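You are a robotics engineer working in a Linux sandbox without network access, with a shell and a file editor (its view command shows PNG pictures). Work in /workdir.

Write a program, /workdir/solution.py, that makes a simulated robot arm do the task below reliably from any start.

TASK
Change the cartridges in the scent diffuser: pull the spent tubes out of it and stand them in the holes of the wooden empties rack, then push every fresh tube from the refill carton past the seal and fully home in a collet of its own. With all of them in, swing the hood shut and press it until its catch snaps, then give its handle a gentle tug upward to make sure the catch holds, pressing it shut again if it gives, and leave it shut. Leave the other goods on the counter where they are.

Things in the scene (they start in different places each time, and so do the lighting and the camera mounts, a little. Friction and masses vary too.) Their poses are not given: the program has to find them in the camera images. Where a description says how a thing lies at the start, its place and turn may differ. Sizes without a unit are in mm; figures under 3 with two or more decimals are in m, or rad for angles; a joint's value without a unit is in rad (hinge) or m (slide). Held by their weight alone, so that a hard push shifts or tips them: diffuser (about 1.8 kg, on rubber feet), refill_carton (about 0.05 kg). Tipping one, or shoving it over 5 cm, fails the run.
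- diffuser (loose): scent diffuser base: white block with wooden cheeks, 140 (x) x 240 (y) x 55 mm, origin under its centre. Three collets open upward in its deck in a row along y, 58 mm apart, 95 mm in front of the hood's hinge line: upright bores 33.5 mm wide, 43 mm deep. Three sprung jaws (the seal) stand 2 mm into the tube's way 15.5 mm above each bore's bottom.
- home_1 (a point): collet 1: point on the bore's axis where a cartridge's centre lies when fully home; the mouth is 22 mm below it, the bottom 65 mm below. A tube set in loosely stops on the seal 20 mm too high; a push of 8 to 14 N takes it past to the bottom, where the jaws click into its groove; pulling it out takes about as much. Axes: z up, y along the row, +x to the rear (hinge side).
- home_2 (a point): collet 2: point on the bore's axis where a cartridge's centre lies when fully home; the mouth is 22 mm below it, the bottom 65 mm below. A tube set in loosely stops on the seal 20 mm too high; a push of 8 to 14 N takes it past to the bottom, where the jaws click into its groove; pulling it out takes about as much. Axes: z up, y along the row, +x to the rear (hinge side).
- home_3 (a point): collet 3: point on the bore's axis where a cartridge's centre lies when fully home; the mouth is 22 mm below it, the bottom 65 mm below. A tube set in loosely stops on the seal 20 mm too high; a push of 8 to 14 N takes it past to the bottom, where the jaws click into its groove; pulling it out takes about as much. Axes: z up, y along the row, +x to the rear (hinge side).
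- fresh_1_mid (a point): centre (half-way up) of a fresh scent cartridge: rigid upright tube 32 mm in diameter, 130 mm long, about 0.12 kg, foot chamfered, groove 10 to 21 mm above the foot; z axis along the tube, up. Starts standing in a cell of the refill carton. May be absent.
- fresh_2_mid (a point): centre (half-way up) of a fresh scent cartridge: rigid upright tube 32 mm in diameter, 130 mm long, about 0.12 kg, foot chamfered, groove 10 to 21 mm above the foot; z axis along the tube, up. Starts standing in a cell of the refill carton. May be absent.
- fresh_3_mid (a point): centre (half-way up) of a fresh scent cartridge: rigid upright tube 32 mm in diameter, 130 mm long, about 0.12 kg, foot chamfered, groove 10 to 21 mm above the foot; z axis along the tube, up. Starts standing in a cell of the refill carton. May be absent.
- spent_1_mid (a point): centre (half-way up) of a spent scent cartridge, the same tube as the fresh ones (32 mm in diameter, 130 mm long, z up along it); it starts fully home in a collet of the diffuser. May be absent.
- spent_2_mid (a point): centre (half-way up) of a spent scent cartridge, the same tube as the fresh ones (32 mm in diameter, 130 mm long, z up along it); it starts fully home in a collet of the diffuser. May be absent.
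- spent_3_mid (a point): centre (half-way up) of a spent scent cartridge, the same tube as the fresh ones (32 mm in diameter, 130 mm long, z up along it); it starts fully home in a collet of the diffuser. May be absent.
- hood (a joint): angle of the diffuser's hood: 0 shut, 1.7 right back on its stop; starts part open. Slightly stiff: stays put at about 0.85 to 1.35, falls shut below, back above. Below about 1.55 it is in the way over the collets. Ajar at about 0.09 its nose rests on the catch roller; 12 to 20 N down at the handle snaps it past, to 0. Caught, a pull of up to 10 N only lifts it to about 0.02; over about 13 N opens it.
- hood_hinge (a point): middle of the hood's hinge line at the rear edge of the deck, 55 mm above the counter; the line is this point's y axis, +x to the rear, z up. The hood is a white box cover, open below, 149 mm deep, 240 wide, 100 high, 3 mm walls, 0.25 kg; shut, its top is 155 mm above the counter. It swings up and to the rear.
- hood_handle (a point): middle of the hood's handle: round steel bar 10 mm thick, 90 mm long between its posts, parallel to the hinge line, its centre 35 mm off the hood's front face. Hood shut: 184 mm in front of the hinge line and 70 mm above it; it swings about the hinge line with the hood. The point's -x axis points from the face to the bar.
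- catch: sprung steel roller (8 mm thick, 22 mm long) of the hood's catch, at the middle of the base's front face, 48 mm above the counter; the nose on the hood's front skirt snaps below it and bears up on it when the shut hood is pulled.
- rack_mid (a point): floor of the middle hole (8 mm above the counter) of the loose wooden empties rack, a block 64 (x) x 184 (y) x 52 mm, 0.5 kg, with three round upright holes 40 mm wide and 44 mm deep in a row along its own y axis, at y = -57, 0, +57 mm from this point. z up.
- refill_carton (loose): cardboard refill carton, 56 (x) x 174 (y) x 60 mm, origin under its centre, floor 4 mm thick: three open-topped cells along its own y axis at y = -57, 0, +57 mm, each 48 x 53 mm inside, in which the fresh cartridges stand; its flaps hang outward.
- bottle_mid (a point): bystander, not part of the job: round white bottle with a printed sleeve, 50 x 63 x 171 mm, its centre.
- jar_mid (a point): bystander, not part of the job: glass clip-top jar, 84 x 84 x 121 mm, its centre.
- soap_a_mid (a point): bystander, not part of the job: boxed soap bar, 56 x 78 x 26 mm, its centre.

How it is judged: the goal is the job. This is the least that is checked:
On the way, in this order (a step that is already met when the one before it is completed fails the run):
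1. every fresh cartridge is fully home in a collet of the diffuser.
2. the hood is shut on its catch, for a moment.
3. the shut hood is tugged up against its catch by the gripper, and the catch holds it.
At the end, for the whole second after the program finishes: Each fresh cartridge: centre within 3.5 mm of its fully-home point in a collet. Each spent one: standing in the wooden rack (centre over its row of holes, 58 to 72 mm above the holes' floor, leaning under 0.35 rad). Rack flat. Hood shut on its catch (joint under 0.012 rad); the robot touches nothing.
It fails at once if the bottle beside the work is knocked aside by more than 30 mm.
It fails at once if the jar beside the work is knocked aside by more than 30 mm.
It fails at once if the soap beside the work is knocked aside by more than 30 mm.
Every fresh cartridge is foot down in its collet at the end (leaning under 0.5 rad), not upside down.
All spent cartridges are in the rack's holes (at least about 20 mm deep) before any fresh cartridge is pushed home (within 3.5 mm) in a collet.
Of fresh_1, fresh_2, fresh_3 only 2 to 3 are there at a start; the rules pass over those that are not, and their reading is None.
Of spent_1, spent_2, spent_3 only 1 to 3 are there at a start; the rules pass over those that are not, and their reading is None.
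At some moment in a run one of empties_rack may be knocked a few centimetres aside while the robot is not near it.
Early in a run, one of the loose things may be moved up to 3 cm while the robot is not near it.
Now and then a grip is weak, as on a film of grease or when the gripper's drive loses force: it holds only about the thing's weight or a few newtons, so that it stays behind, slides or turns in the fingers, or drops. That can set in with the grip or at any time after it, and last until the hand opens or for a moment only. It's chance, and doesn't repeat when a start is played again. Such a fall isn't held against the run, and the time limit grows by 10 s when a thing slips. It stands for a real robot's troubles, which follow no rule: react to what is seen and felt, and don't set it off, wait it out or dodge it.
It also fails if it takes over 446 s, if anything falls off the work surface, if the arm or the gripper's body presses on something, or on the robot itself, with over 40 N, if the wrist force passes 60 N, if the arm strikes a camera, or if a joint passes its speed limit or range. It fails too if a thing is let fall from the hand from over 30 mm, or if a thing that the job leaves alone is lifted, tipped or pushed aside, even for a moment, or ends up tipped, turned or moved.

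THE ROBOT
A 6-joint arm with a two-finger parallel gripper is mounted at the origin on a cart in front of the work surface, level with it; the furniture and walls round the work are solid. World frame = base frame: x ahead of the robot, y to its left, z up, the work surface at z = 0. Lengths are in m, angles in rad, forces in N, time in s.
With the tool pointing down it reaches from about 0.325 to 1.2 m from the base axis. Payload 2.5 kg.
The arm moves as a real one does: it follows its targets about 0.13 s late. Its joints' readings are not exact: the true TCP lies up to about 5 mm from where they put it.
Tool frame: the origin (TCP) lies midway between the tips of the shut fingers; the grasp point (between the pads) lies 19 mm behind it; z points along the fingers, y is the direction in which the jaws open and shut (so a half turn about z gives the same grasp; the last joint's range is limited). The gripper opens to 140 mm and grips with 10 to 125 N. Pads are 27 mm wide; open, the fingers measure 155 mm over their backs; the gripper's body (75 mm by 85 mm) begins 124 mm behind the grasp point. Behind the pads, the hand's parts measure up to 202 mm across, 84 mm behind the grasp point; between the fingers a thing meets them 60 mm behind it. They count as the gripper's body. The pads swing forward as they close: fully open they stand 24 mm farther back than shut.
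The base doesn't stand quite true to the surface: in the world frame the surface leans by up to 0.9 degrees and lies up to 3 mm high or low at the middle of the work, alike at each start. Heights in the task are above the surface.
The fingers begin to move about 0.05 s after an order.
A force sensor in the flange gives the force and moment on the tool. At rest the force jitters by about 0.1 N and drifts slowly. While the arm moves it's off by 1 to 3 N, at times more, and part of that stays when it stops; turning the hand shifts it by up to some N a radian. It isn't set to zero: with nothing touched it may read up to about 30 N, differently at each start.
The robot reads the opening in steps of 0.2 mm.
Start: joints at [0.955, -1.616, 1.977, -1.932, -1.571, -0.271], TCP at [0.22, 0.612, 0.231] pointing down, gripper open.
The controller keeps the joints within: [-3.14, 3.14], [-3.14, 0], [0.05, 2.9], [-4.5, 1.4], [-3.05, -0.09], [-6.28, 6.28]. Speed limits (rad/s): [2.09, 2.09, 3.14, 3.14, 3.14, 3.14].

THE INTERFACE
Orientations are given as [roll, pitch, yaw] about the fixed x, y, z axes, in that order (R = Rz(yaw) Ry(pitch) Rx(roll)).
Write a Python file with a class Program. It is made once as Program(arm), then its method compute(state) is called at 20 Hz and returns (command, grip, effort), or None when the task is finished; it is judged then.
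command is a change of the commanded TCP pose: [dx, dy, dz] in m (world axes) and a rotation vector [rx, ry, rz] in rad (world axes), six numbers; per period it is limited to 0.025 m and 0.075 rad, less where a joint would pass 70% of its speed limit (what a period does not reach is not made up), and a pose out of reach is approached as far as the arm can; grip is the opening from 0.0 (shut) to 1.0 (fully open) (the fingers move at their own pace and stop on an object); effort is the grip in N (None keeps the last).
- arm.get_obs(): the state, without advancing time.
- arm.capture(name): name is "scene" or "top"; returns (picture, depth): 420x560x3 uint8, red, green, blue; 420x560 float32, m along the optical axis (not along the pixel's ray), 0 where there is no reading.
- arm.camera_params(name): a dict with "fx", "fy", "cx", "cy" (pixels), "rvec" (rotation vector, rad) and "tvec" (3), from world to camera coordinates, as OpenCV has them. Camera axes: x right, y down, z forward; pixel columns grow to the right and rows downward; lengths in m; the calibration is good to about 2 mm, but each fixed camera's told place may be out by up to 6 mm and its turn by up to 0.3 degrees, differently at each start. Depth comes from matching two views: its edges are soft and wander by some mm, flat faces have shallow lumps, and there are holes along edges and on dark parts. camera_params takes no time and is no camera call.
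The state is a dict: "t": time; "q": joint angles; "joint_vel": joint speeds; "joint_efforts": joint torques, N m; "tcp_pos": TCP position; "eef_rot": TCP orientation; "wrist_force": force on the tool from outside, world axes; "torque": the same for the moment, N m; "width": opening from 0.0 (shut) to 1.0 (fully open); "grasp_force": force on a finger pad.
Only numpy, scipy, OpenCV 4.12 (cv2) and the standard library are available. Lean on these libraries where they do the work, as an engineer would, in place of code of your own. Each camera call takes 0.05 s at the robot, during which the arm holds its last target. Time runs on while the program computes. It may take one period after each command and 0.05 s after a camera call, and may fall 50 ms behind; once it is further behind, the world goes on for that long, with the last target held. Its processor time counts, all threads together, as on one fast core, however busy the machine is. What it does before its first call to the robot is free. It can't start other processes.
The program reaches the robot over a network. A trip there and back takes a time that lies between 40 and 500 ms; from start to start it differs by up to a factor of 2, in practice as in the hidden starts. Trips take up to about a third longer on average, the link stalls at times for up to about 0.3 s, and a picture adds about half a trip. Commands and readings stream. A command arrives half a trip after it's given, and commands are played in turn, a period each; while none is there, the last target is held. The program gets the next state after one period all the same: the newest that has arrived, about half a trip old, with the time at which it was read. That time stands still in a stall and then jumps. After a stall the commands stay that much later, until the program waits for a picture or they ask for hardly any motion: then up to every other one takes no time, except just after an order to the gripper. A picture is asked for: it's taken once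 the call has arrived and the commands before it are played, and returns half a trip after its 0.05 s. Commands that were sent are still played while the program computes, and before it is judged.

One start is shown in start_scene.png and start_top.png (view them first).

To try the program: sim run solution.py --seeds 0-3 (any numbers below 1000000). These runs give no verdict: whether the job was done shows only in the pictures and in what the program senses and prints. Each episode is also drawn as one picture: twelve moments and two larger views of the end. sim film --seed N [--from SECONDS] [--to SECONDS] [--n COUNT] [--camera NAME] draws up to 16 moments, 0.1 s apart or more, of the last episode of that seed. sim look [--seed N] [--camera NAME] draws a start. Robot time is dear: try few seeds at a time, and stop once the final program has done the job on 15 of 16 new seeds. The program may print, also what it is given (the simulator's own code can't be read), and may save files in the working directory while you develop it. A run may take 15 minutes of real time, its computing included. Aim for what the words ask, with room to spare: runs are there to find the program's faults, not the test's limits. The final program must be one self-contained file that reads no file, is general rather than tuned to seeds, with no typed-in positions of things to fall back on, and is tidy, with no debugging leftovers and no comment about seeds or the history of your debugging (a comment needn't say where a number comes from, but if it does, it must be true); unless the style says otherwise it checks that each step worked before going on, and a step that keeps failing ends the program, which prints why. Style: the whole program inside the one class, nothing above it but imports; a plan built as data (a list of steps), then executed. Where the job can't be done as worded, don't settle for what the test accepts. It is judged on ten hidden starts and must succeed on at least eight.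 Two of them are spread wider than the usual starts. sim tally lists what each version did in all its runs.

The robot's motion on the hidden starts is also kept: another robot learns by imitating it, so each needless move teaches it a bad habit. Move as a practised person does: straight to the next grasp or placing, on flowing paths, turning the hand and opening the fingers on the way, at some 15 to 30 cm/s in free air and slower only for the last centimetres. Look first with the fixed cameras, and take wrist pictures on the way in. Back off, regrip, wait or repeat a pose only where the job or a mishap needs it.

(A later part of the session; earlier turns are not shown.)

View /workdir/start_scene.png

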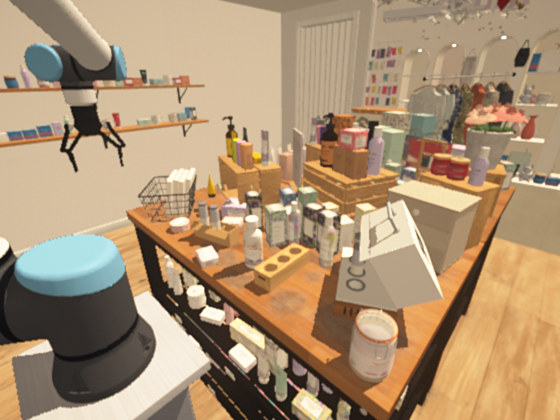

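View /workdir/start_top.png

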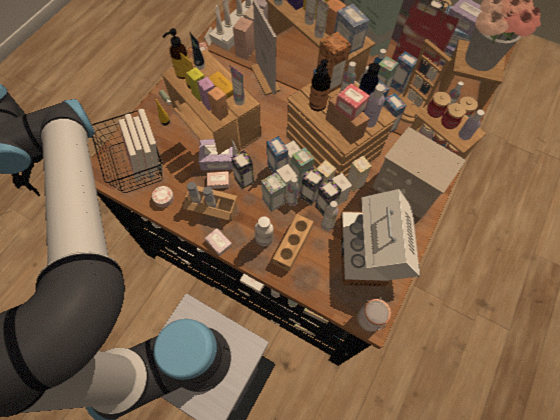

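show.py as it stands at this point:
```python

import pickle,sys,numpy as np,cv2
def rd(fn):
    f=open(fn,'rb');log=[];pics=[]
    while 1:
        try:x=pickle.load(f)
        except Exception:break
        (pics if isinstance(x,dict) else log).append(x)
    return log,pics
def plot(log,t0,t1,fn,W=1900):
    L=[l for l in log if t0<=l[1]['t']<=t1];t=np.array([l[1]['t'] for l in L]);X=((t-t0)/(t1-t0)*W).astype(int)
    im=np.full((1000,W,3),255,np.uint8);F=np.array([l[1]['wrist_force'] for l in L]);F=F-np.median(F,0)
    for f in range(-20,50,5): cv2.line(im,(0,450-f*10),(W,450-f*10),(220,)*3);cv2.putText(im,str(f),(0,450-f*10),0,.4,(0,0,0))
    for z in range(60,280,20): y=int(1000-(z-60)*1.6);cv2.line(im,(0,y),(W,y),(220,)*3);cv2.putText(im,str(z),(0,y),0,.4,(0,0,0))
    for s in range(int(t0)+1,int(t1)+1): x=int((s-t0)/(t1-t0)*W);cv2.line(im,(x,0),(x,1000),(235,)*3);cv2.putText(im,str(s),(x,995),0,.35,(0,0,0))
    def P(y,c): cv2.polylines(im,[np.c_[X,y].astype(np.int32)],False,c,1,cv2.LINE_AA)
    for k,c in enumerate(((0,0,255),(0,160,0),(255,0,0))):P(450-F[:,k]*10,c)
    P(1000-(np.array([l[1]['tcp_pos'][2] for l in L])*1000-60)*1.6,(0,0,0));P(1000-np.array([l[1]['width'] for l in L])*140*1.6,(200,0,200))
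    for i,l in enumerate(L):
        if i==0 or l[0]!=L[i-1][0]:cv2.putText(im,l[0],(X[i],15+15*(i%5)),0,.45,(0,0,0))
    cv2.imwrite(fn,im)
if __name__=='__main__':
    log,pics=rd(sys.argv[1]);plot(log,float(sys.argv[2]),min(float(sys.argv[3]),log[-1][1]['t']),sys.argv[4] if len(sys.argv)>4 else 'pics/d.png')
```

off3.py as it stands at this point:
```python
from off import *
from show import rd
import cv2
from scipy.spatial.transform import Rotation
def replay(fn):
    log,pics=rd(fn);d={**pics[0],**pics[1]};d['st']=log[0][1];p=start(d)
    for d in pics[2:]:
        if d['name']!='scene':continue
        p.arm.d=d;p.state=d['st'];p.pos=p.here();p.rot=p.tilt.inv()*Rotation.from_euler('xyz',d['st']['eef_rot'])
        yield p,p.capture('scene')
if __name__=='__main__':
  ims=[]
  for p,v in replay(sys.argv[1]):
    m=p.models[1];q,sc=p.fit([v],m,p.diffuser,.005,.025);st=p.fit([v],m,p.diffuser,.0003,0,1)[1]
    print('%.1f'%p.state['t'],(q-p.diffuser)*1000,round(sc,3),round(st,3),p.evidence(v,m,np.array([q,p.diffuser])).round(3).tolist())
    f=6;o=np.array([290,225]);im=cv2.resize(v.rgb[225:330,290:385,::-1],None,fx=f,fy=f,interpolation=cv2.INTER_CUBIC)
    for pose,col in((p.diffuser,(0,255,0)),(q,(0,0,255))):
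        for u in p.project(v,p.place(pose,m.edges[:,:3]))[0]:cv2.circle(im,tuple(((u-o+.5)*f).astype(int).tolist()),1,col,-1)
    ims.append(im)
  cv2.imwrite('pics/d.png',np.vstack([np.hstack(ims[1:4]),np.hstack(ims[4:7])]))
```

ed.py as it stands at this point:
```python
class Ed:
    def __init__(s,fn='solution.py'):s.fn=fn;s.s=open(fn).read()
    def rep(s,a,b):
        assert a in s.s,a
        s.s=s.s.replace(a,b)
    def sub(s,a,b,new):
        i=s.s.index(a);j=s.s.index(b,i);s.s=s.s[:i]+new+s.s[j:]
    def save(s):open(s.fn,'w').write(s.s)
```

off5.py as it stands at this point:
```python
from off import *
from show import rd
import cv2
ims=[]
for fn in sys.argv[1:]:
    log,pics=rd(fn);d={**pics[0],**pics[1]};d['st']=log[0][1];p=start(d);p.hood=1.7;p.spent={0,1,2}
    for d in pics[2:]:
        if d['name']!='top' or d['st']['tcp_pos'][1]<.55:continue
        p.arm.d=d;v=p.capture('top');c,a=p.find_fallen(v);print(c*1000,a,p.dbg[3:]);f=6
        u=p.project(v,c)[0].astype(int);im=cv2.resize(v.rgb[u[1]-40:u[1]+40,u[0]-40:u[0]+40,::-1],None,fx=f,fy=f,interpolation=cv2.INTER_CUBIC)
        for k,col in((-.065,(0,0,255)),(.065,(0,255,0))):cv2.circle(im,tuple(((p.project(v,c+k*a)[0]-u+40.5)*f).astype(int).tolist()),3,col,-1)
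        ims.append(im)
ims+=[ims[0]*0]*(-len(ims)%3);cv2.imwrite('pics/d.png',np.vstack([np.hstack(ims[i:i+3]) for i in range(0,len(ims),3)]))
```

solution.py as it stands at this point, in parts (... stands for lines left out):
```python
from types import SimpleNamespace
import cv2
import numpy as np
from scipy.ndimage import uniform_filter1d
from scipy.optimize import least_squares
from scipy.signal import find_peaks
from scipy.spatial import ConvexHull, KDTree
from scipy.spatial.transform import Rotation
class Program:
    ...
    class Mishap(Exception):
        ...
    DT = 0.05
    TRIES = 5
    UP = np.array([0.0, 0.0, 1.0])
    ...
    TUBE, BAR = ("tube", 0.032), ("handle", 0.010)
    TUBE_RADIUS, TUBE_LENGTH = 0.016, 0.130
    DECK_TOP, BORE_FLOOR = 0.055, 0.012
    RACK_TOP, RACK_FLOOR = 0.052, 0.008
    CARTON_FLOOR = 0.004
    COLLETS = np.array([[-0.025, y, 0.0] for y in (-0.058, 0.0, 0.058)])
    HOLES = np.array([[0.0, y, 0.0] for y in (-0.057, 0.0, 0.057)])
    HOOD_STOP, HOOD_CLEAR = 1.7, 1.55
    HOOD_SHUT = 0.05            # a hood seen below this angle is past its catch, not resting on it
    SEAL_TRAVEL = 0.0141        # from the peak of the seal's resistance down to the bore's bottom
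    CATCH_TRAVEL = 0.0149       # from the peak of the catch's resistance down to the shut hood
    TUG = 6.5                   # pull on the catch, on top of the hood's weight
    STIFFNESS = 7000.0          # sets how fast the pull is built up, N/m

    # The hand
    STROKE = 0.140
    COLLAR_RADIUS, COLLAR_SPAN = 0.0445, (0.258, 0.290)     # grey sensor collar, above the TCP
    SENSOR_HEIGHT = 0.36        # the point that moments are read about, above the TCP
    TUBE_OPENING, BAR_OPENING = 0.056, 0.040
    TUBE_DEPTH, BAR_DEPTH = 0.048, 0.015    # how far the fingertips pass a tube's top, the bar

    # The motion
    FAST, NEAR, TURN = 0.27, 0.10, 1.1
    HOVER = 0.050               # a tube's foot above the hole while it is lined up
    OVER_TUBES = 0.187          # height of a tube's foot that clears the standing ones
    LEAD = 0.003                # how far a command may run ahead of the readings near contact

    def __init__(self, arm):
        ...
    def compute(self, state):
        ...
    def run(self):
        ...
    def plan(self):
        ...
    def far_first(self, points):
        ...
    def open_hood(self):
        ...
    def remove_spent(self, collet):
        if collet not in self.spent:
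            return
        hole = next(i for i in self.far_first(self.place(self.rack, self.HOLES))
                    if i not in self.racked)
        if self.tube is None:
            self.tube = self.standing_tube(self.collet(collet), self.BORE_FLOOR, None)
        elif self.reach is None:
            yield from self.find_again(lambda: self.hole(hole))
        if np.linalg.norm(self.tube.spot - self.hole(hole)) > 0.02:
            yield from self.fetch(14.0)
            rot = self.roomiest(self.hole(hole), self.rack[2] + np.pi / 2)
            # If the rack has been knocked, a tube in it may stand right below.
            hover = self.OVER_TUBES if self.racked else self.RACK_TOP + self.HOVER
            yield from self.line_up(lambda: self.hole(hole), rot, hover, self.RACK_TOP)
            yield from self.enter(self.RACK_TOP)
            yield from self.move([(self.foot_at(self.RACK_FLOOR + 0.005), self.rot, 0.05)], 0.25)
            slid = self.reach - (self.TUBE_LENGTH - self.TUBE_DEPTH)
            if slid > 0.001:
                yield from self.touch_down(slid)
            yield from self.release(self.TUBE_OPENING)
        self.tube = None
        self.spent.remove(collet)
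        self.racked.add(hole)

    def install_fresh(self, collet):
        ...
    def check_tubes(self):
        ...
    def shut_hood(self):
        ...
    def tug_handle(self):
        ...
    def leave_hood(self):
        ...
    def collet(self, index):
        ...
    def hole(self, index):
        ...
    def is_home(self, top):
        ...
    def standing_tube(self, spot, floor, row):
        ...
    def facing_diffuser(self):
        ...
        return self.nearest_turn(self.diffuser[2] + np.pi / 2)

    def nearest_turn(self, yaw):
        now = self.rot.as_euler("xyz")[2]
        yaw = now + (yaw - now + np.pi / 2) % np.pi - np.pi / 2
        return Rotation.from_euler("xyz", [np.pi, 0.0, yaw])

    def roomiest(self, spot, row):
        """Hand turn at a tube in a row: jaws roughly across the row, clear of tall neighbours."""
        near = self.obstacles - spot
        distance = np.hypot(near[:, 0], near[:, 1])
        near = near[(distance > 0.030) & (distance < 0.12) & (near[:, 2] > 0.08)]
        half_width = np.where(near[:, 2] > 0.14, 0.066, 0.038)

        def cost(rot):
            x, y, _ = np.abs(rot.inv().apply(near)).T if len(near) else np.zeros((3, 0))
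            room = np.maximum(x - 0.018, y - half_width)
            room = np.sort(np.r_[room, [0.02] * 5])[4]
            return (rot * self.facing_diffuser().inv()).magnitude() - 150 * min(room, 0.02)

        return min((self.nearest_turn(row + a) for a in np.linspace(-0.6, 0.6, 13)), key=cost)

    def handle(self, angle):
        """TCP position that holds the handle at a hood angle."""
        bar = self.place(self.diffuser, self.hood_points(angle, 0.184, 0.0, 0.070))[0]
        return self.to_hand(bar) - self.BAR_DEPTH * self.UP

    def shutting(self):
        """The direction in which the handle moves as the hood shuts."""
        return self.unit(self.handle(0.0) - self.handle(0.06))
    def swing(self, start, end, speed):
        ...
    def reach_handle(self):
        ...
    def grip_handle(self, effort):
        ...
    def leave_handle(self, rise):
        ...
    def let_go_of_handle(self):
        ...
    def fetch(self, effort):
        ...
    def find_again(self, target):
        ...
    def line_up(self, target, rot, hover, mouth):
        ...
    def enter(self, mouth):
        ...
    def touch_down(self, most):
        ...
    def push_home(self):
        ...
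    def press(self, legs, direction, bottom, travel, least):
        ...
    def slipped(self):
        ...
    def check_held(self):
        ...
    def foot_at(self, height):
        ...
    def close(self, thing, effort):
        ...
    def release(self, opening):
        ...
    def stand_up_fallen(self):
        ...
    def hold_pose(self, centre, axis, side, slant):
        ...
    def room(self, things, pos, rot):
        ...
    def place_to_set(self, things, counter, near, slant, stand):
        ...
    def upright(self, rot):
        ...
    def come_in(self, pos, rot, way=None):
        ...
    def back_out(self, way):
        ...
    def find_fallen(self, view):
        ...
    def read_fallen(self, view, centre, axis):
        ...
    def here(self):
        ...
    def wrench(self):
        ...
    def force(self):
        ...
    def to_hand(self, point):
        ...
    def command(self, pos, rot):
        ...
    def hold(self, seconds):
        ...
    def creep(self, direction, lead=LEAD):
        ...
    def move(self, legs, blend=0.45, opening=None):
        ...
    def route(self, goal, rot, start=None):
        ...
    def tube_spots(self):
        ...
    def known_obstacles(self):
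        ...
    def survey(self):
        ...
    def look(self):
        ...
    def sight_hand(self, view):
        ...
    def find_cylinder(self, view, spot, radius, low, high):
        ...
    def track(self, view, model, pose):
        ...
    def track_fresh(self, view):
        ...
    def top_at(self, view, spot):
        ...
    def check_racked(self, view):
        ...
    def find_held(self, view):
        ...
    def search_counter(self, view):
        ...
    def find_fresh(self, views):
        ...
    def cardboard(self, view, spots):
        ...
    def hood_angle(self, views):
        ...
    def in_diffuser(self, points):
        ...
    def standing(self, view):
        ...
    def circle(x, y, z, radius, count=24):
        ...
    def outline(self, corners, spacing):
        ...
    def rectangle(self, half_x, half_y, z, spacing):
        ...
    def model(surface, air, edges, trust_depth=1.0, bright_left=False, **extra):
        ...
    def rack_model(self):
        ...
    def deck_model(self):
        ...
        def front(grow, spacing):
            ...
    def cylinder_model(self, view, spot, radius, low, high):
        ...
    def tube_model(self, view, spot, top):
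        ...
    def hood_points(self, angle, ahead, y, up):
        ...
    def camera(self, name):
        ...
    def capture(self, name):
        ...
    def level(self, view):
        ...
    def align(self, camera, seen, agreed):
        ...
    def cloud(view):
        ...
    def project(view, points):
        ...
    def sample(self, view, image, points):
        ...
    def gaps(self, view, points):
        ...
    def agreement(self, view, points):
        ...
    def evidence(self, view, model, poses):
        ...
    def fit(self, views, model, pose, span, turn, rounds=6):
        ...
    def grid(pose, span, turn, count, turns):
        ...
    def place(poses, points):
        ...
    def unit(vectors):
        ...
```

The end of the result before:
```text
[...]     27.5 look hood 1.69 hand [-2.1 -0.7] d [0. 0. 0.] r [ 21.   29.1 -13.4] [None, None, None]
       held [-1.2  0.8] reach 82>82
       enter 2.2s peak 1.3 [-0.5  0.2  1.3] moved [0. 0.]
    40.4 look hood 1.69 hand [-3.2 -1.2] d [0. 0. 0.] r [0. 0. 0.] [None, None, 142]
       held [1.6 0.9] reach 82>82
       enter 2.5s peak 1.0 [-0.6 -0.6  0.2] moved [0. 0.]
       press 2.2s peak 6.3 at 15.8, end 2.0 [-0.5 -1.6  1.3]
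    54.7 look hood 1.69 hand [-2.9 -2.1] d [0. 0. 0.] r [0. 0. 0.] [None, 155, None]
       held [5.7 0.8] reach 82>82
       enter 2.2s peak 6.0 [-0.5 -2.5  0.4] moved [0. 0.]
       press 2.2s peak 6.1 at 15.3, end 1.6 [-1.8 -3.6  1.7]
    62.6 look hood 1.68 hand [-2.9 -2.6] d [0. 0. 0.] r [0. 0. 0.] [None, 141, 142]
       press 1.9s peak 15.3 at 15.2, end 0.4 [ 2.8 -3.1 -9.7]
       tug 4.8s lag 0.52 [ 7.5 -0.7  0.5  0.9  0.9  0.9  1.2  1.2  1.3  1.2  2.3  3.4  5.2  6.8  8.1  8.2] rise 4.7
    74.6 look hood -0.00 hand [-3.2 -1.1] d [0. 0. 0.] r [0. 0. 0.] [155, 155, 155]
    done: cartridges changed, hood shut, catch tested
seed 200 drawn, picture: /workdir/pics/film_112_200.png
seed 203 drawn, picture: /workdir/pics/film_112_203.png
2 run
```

```bash
cd /workdir && python3 - <<'E'
from show import rd
import numpy as np
np.set_printoptions(precision=1,suppress=True,linewidth=200)
log,p=rd('data/run_2054.pkl');F=np.array([l[1]['wrist_force'] for l in log]);F-=np.median(F,0);i=np.linalg.norm(F,axis=1).argmax()
for k in range(i-24,i+14,2):l=log[k];print(l[0],'%.2f'%l[1]['t'],l[1]['tcp_pos']*1000,l[2]*1000,F[k],'%.1f %.1f'%(l[1]['width']*140,l[1]['grasp_force']))
E
```

View /workdir/pics/d0.png

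View /workdir/pics/d1.png

```text
remove_spent 22.30 [511.7 451.4 129.1] [511.7 451.7 102.2] [ 0.3 -1.  -0.1] 31.4 14.1
remove_spent 22.40 [511.7 451.4 126.9] [511.7 451.7  98.9] [ 0.2 -0.9 -0.2] 31.4 14.1
remove_spent 22.52 [511.7 451.5 121.9] [511.7 451.7  97.5] [ 0.  -0.4 -0.4] 31.4 14.1
release 22.62 [511.7 451.5 117. ] [511.7 451.7  97.5] [ 0.6 -0.3 -0.6] 31.4 14.1
release 22.73 [511.6 451.5 112.1] [511.7 451.7  97.5] [ 0.3 -1.3 -0.6] 31.4 14.1
release 22.78 [511.6 451.5 109.1] [511.7 451.7  97.5] [ 0.5 -0.4 -0.4] 31.4 14.1
fetch 22.91 [511.6 451.6 103.1] [511.7 451.7 102. ] [ 0.  -1.1 -1. ] 31.4 14.1
fetch 23.02 [511.5 451.6  99.4] [511.7 451.6 112.5] [ 0.1 -0.7 -0.9] 31.4 14.1
fetch 23.10 [511.5 451.6  98. ] [511.7 451.4 129. ] [ 0.2 -0.8 -0.8] 31.4 14.1
fetch 23.19 [512.9 451.4  97.9] [511.7 451.2 151.5] [ 24.8  -1.9 -16.1] 45.8 10.3
fetch 23.32 [513.5 451.3  97.9] [511.9 446.5 174. ] [ 24.4  -1.2 -15.8] 47.0 10.2
fetch 23.43 [513.2 450.9  99.4] [512.2 435.8 190.6] [ 24.   -5.6 -21.4] 47.3 11.2
fetch 23.52 [512.6 450.1 104.7] [512.8 419.2 201.3] [ 23.1 -10.5 -26.6] 47.3 12.3
fetch 23.62 [512.3 449.7 117.5] [513.5 396.7 206. ] [ 21.9 -11.8 -25.3] 47.3 12.0
fetch 23.72 [511.8 450.8 134.8] [514.3 369.7 206.2] [-0.4 -0.1 -1. ] 55.9 0.0
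fetch 23.82 [512.1 449.9 157.2] [515.1 342.7 206.5] [-0.3  0.  -0.7] 55.9 0.0
fetch 23.93 [512.2 444.3 175.3] [516.  315.7 206.7] [0.5 0.1 0.8] 55.9 0.0
fetch 24.02 [512.6 434.3 189.5] [516.8 288.7 207. ] [0.8 0.6 1.3] 55.9 0.0
fetch 24.10 [513.2 420.9 198.7] [517.7 261.7 207.2] [-0.9  1.7  1. ] 55.9 0.0
```

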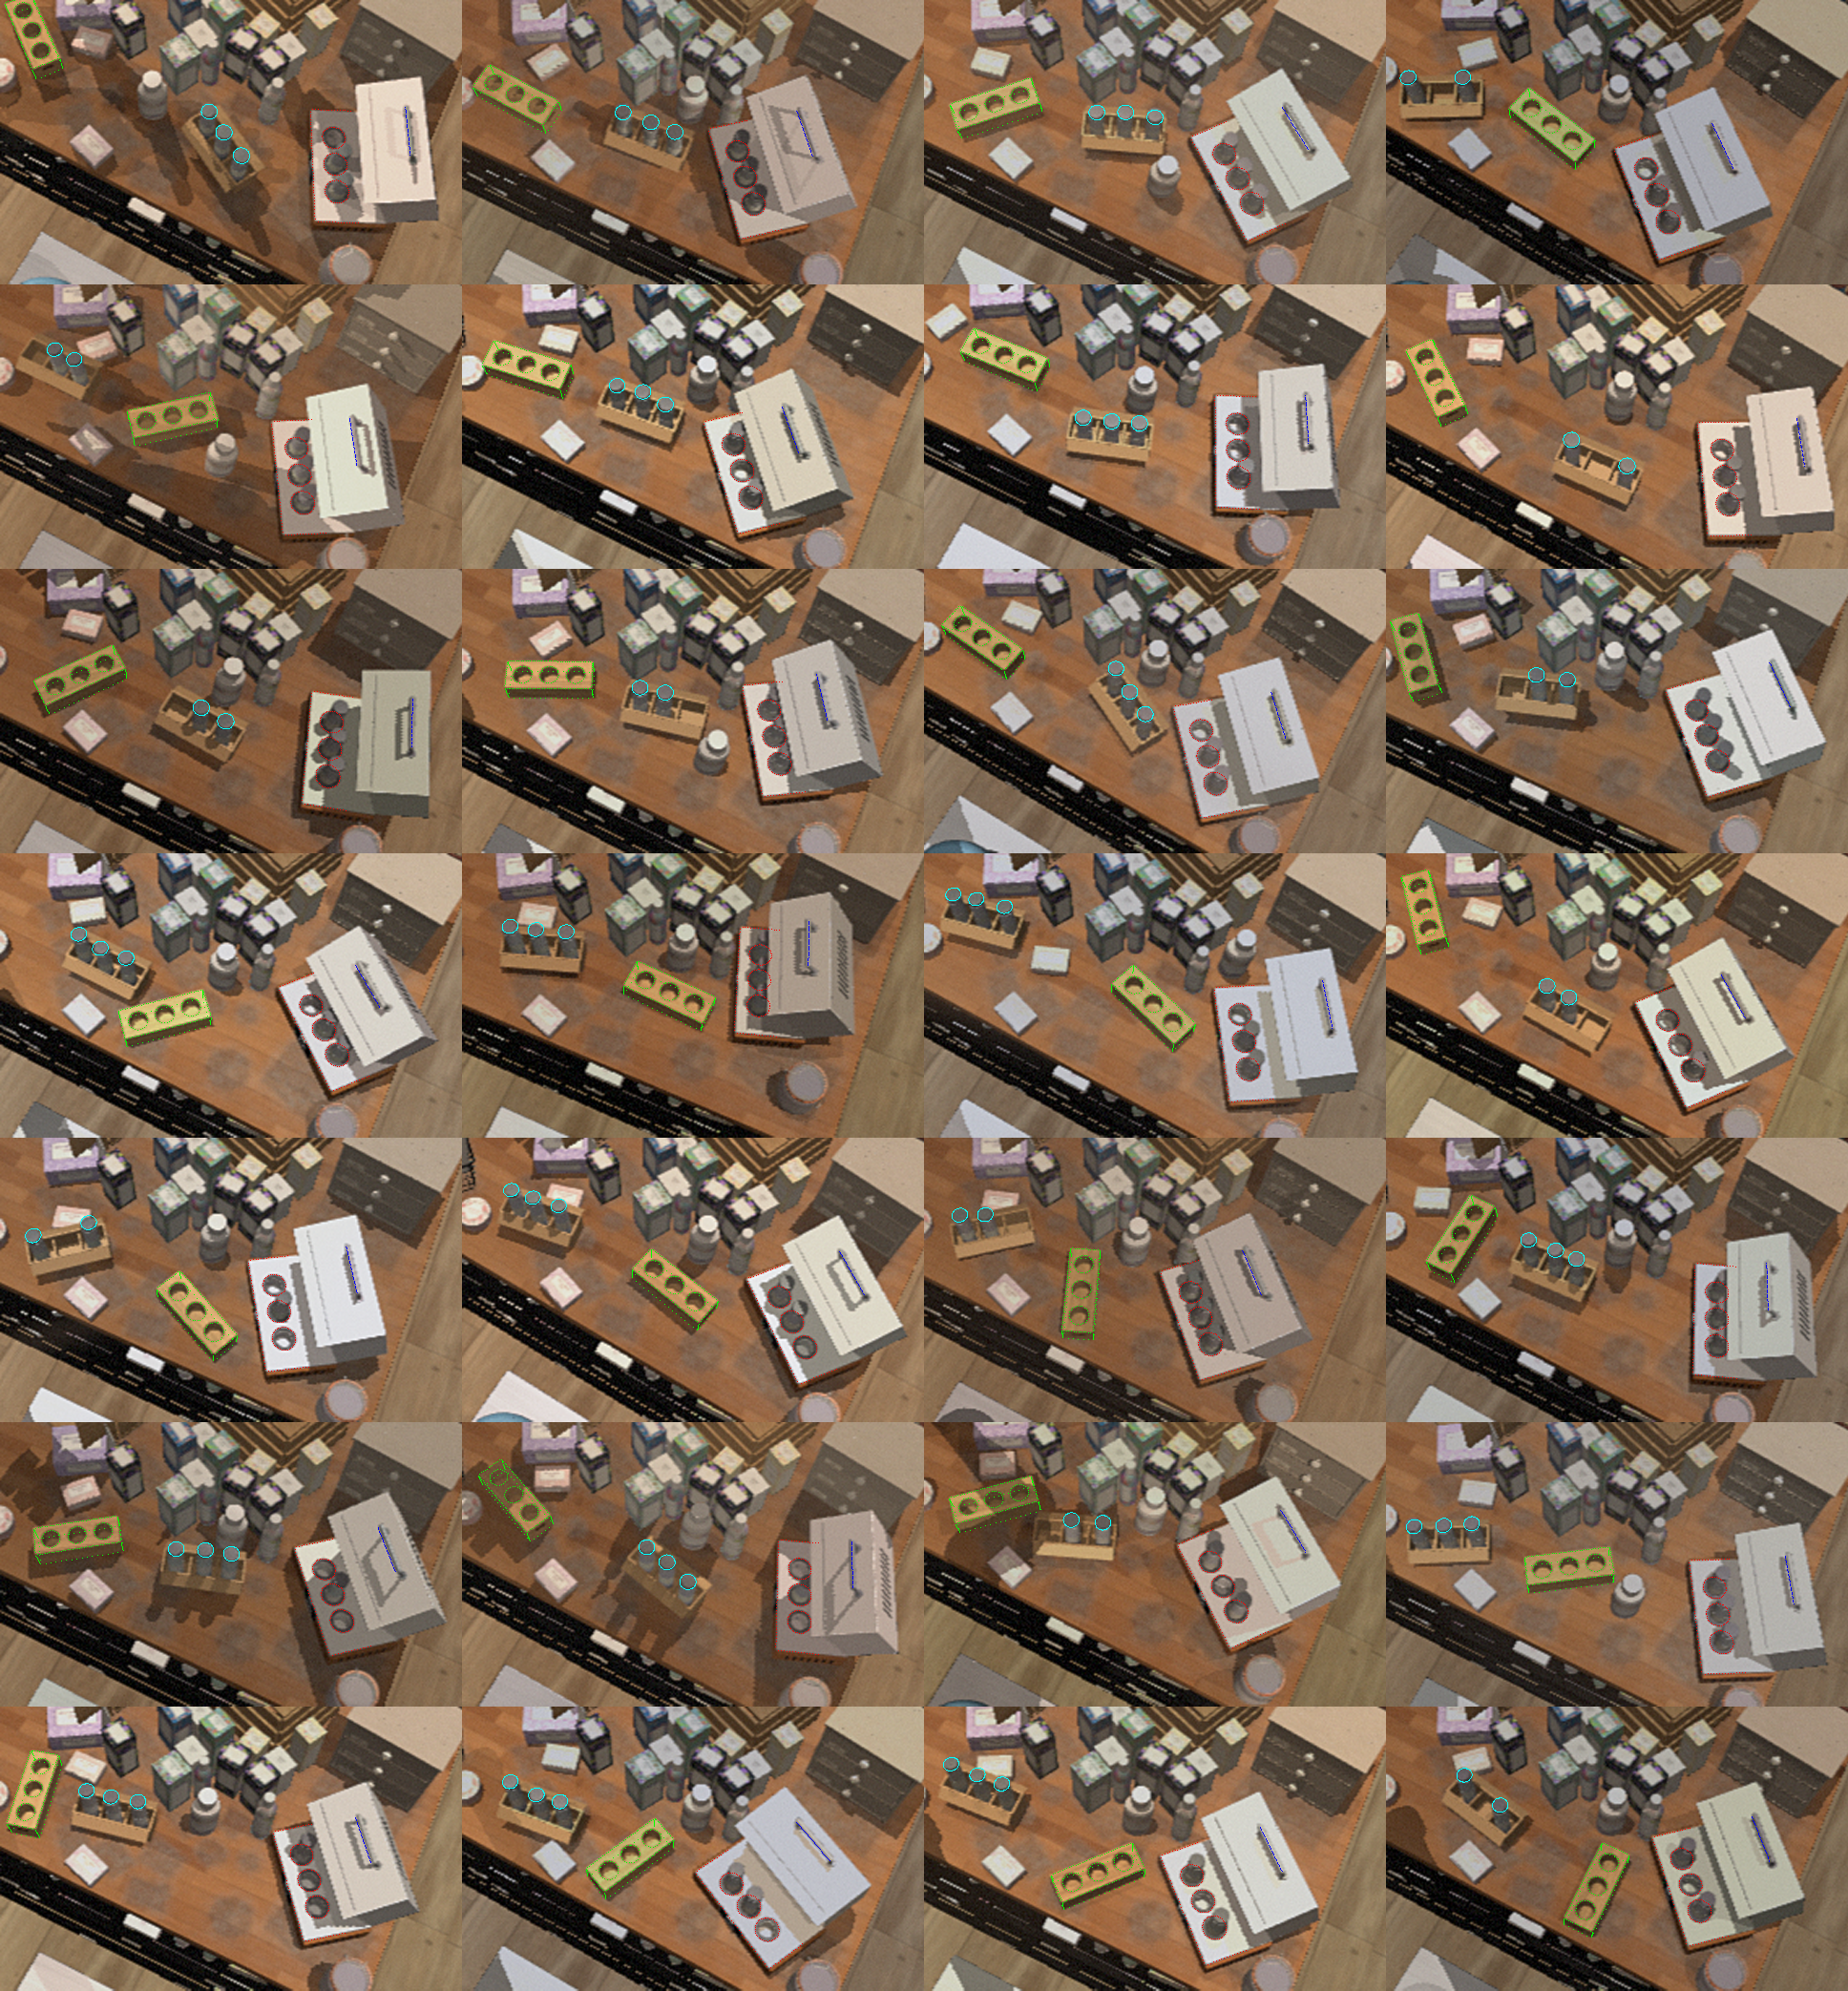

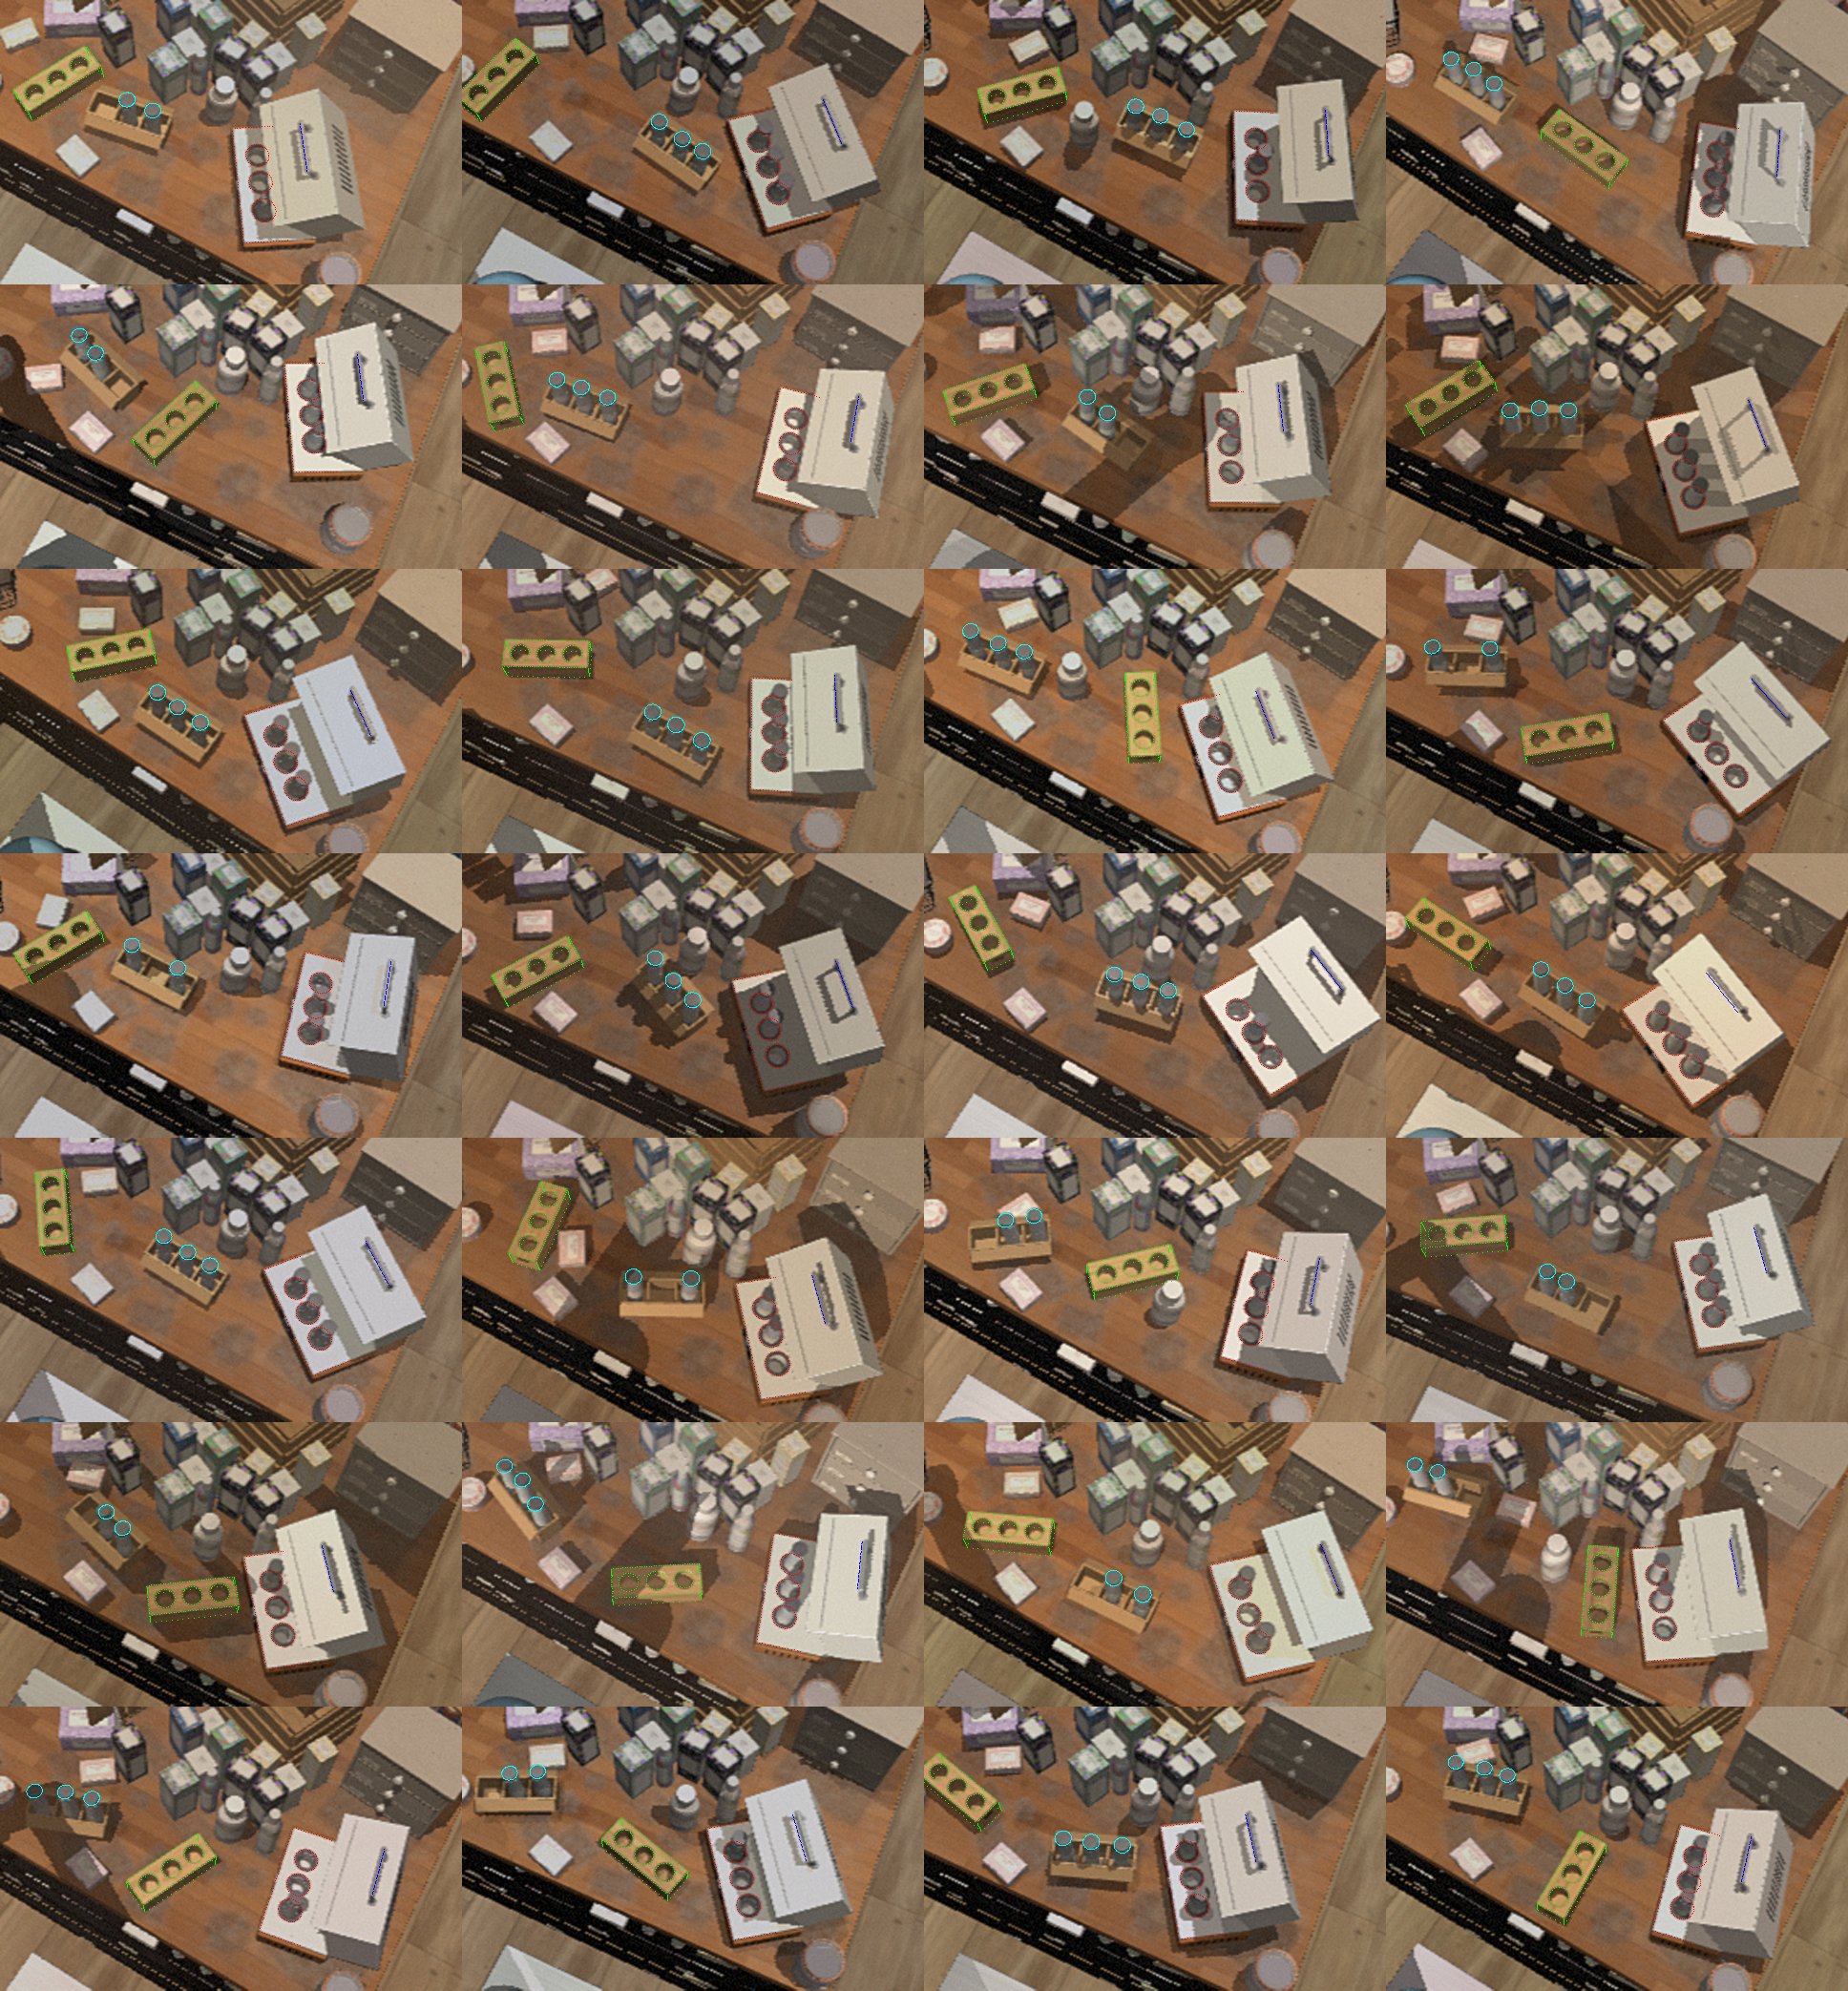

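```bash
cd /workdir && cat > off11.py <<'E'
from off3 import *
log,pics=rd('data/run_2054.pkl')
for p,v in replay('data/run_2054.pkl'):
    if p.state['t']>18:break
yaw=[l[1]['eef_rot'][2] for l in log if l[1]['t']>23][0];c=p.tilt.inv().apply([.5117,.4515,.1])
im=np.full((600,600,3),255,np.uint8);U=lambda q:(int(300-(q[1]-c[1])*2000),int(300-(q[0]-c[0])*2000))
for q in sorted(p.obstacles,key=lambda q:q[2]):
    if q[2]>.06:cv2.circle(im,U(q),4,cv2.applyColorMap(np.uint8([[min(255,(q[2]-.06)*2000)]]),cv2.COLORMAP_JET)[0,0].tolist(),-1)
R=Rotation.from_euler('xyz',[np.pi,0,yaw])
cv2.polylines(im,[np.array([U(c+R.apply([x,y,0])) for x,y in((.0135,.036),(-.0135,.036),(-.0135,-.036),(.0135,-.036))])],True,(0,0,0),2)
cv2.polylines(im,[np.array([U(p.place(p.rack+[0,.028,0],np.array([x,y,0]))) for x,y in((.032,.092),(-.032,.092),(-.032,-.092),(.032,-.092))])],True,(0,120,0),1)
t=pics[0]['top'][0];u=p.project(p.capture.__self__ and type(v)(camera=p.cameras['top']),c)[0].astype(int)
a=cv2.resize(t[u[1]-60:u[1]+60,u[0]-70:u[0]+50,::-1],None,fx=5,fy=5,interpolation=cv2.INTER_CUBIC)
u=p.project(v,c)[0].astype(int);b=cv2.resize(v.rgb[u[1]-40:u[1]+35,u[0]-45:u[0]+30,::-1],None,fx=8,fy=8,interpolation=cv2.INTER_CUBIC)
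cv2.imwrite('pics/d.png',np.hstack([im,a,b]))
E
python3 off11.py
```

View /workdir/pics/d.png

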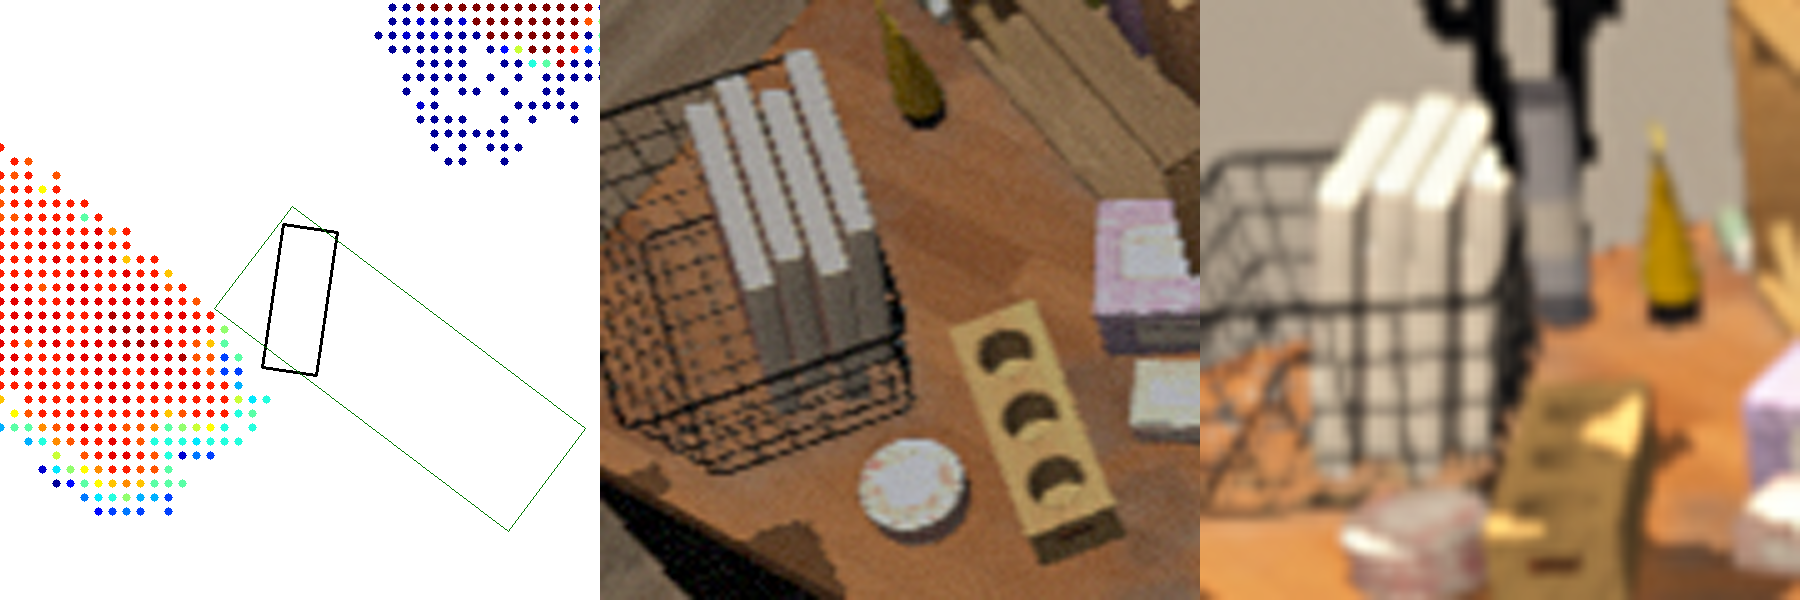

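```bash
cd /workdir && cat > e15.py <<'E'
from ed import Ed
e=Ed()
e.sub("    def roomiest(self, spot, row):","    def handle(self",'''    def roomiest(self, spot, row):
        """Hand turn at a tube: clear of tall things, and with the jaws across a row of neighbours."""
        near = self.obstacles - spot
        distance = np.hypot(near[:, 0], near[:, 1])
        near = near[(distance > 0.030) & (distance < 0.12) & (near[:, 2] > 0.08)]
        half_width = np.where(near[:, 2] > 0.14, 0.066, 0.038)
        in_row = any(np.linalg.norm(other - spot) < 0.085 for other in self.tube_spots())
        sweep, enough = (0.6, 0.02) if in_row else (1.5, 0.03)

        def cost(rot):
            x, y, _ = np.abs(rot.inv().apply(near)).T if len(near) else np.zeros((3, 0))
            room = np.maximum(x - 0.018, y - half_width)
            room = np.sort(np.r_[room, [enough] * 5])[4]
            return (rot * self.facing_diffuser().inv()).magnitude() - 150 * min(room, enough)

        return min((self.nearest_turn(row + a) for a in np.linspace(-sweep, sweep, 21)), key=cost)

''')
e.rep("""    TUBE_OPENING, BAR_OPENING = 0.056, 0.040
""","""    TUBE_OPENING, BAR_OPENING = 0.056, 0.040
    LET_GO = 0.040              # opening that frees a tube without reaching over the rack's sides
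""")
e.rep("""                yield from self.touch_down(slid)
            yield from self.release(self.TUBE_OPENING)""","""                yield from self.touch_down(slid)
            yield from self.release(self.LET_GO)""")
e.save()
E
python3 e15.py; sed -n '/def move/,/def route/p' solution.py; cat >> off11.py <<'E'
p.rack+=[0,.028,0];p.tube=None;r=p.roomiest(c*[1,1,0],p.rack[2]+np.pi/2);print('old yaw',yaw,'new',r.as_euler('xyz')[2],'across',p.rack[2]+np.pi/2)
E
python3 off11.py
```

```text
    def move(self, legs, blend=0.45, opening=None):
        """Follows legs of (position, rotation, speed), their corners rounded over `blend` seconds.

        The fingers go to `opening` on the way. If what is held gets away, the arm brakes to a stop.
        """
        base = self.rot
        knots = np.array([np.r_[self.pos, 0, 0, 0]]
                         + [np.r_[pos, (rot * base.inv()).as_rotvec()] for pos, rot, _ in legs])
        steps = np.diff(knots, axis=0)
        times = np.maximum(np.linalg.norm(steps[:, :3], axis=1) / [leg[2] for leg in legs],
                           np.linalg.norm(steps[:, 3:] * [1.8, 1.8, 1], axis=1) / self.TURN)
        times = np.r_[0, np.cumsum(times + 1e-6)]
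        half = max(1, round(blend / self.DT) // 2)
        ticks = np.arange(1 - half, np.ceil(times[-1] / self.DT) + half + 1) * self.DT
        path = np.column_stack([np.interp(ticks, times, column) for column in knots.T])
        path = uniform_filter1d(path, 2 * half + 1, axis=0, mode="nearest")
        at, pace = -1.0, 1.0
        while at < len(path) - 1 and pace > 0:
            at = min(at + pace, len(path) - 1)
            if opening is not None and at >= len(path) // 3:
                self.opening = opening
            if self.slipped():
                pace -= 0.125
            pose = np.array([np.interp(at, range(len(path)), column) for column in path.T])
            yield self.command(pose[:3], Rotation.from_rotvec(pose[3:]) * base)
        self.check_held()

    def route(self, goal, rot, start=None):
old yaw 1.4268467157648141 new 1.9728905138301025 across 4.064483167419896
```

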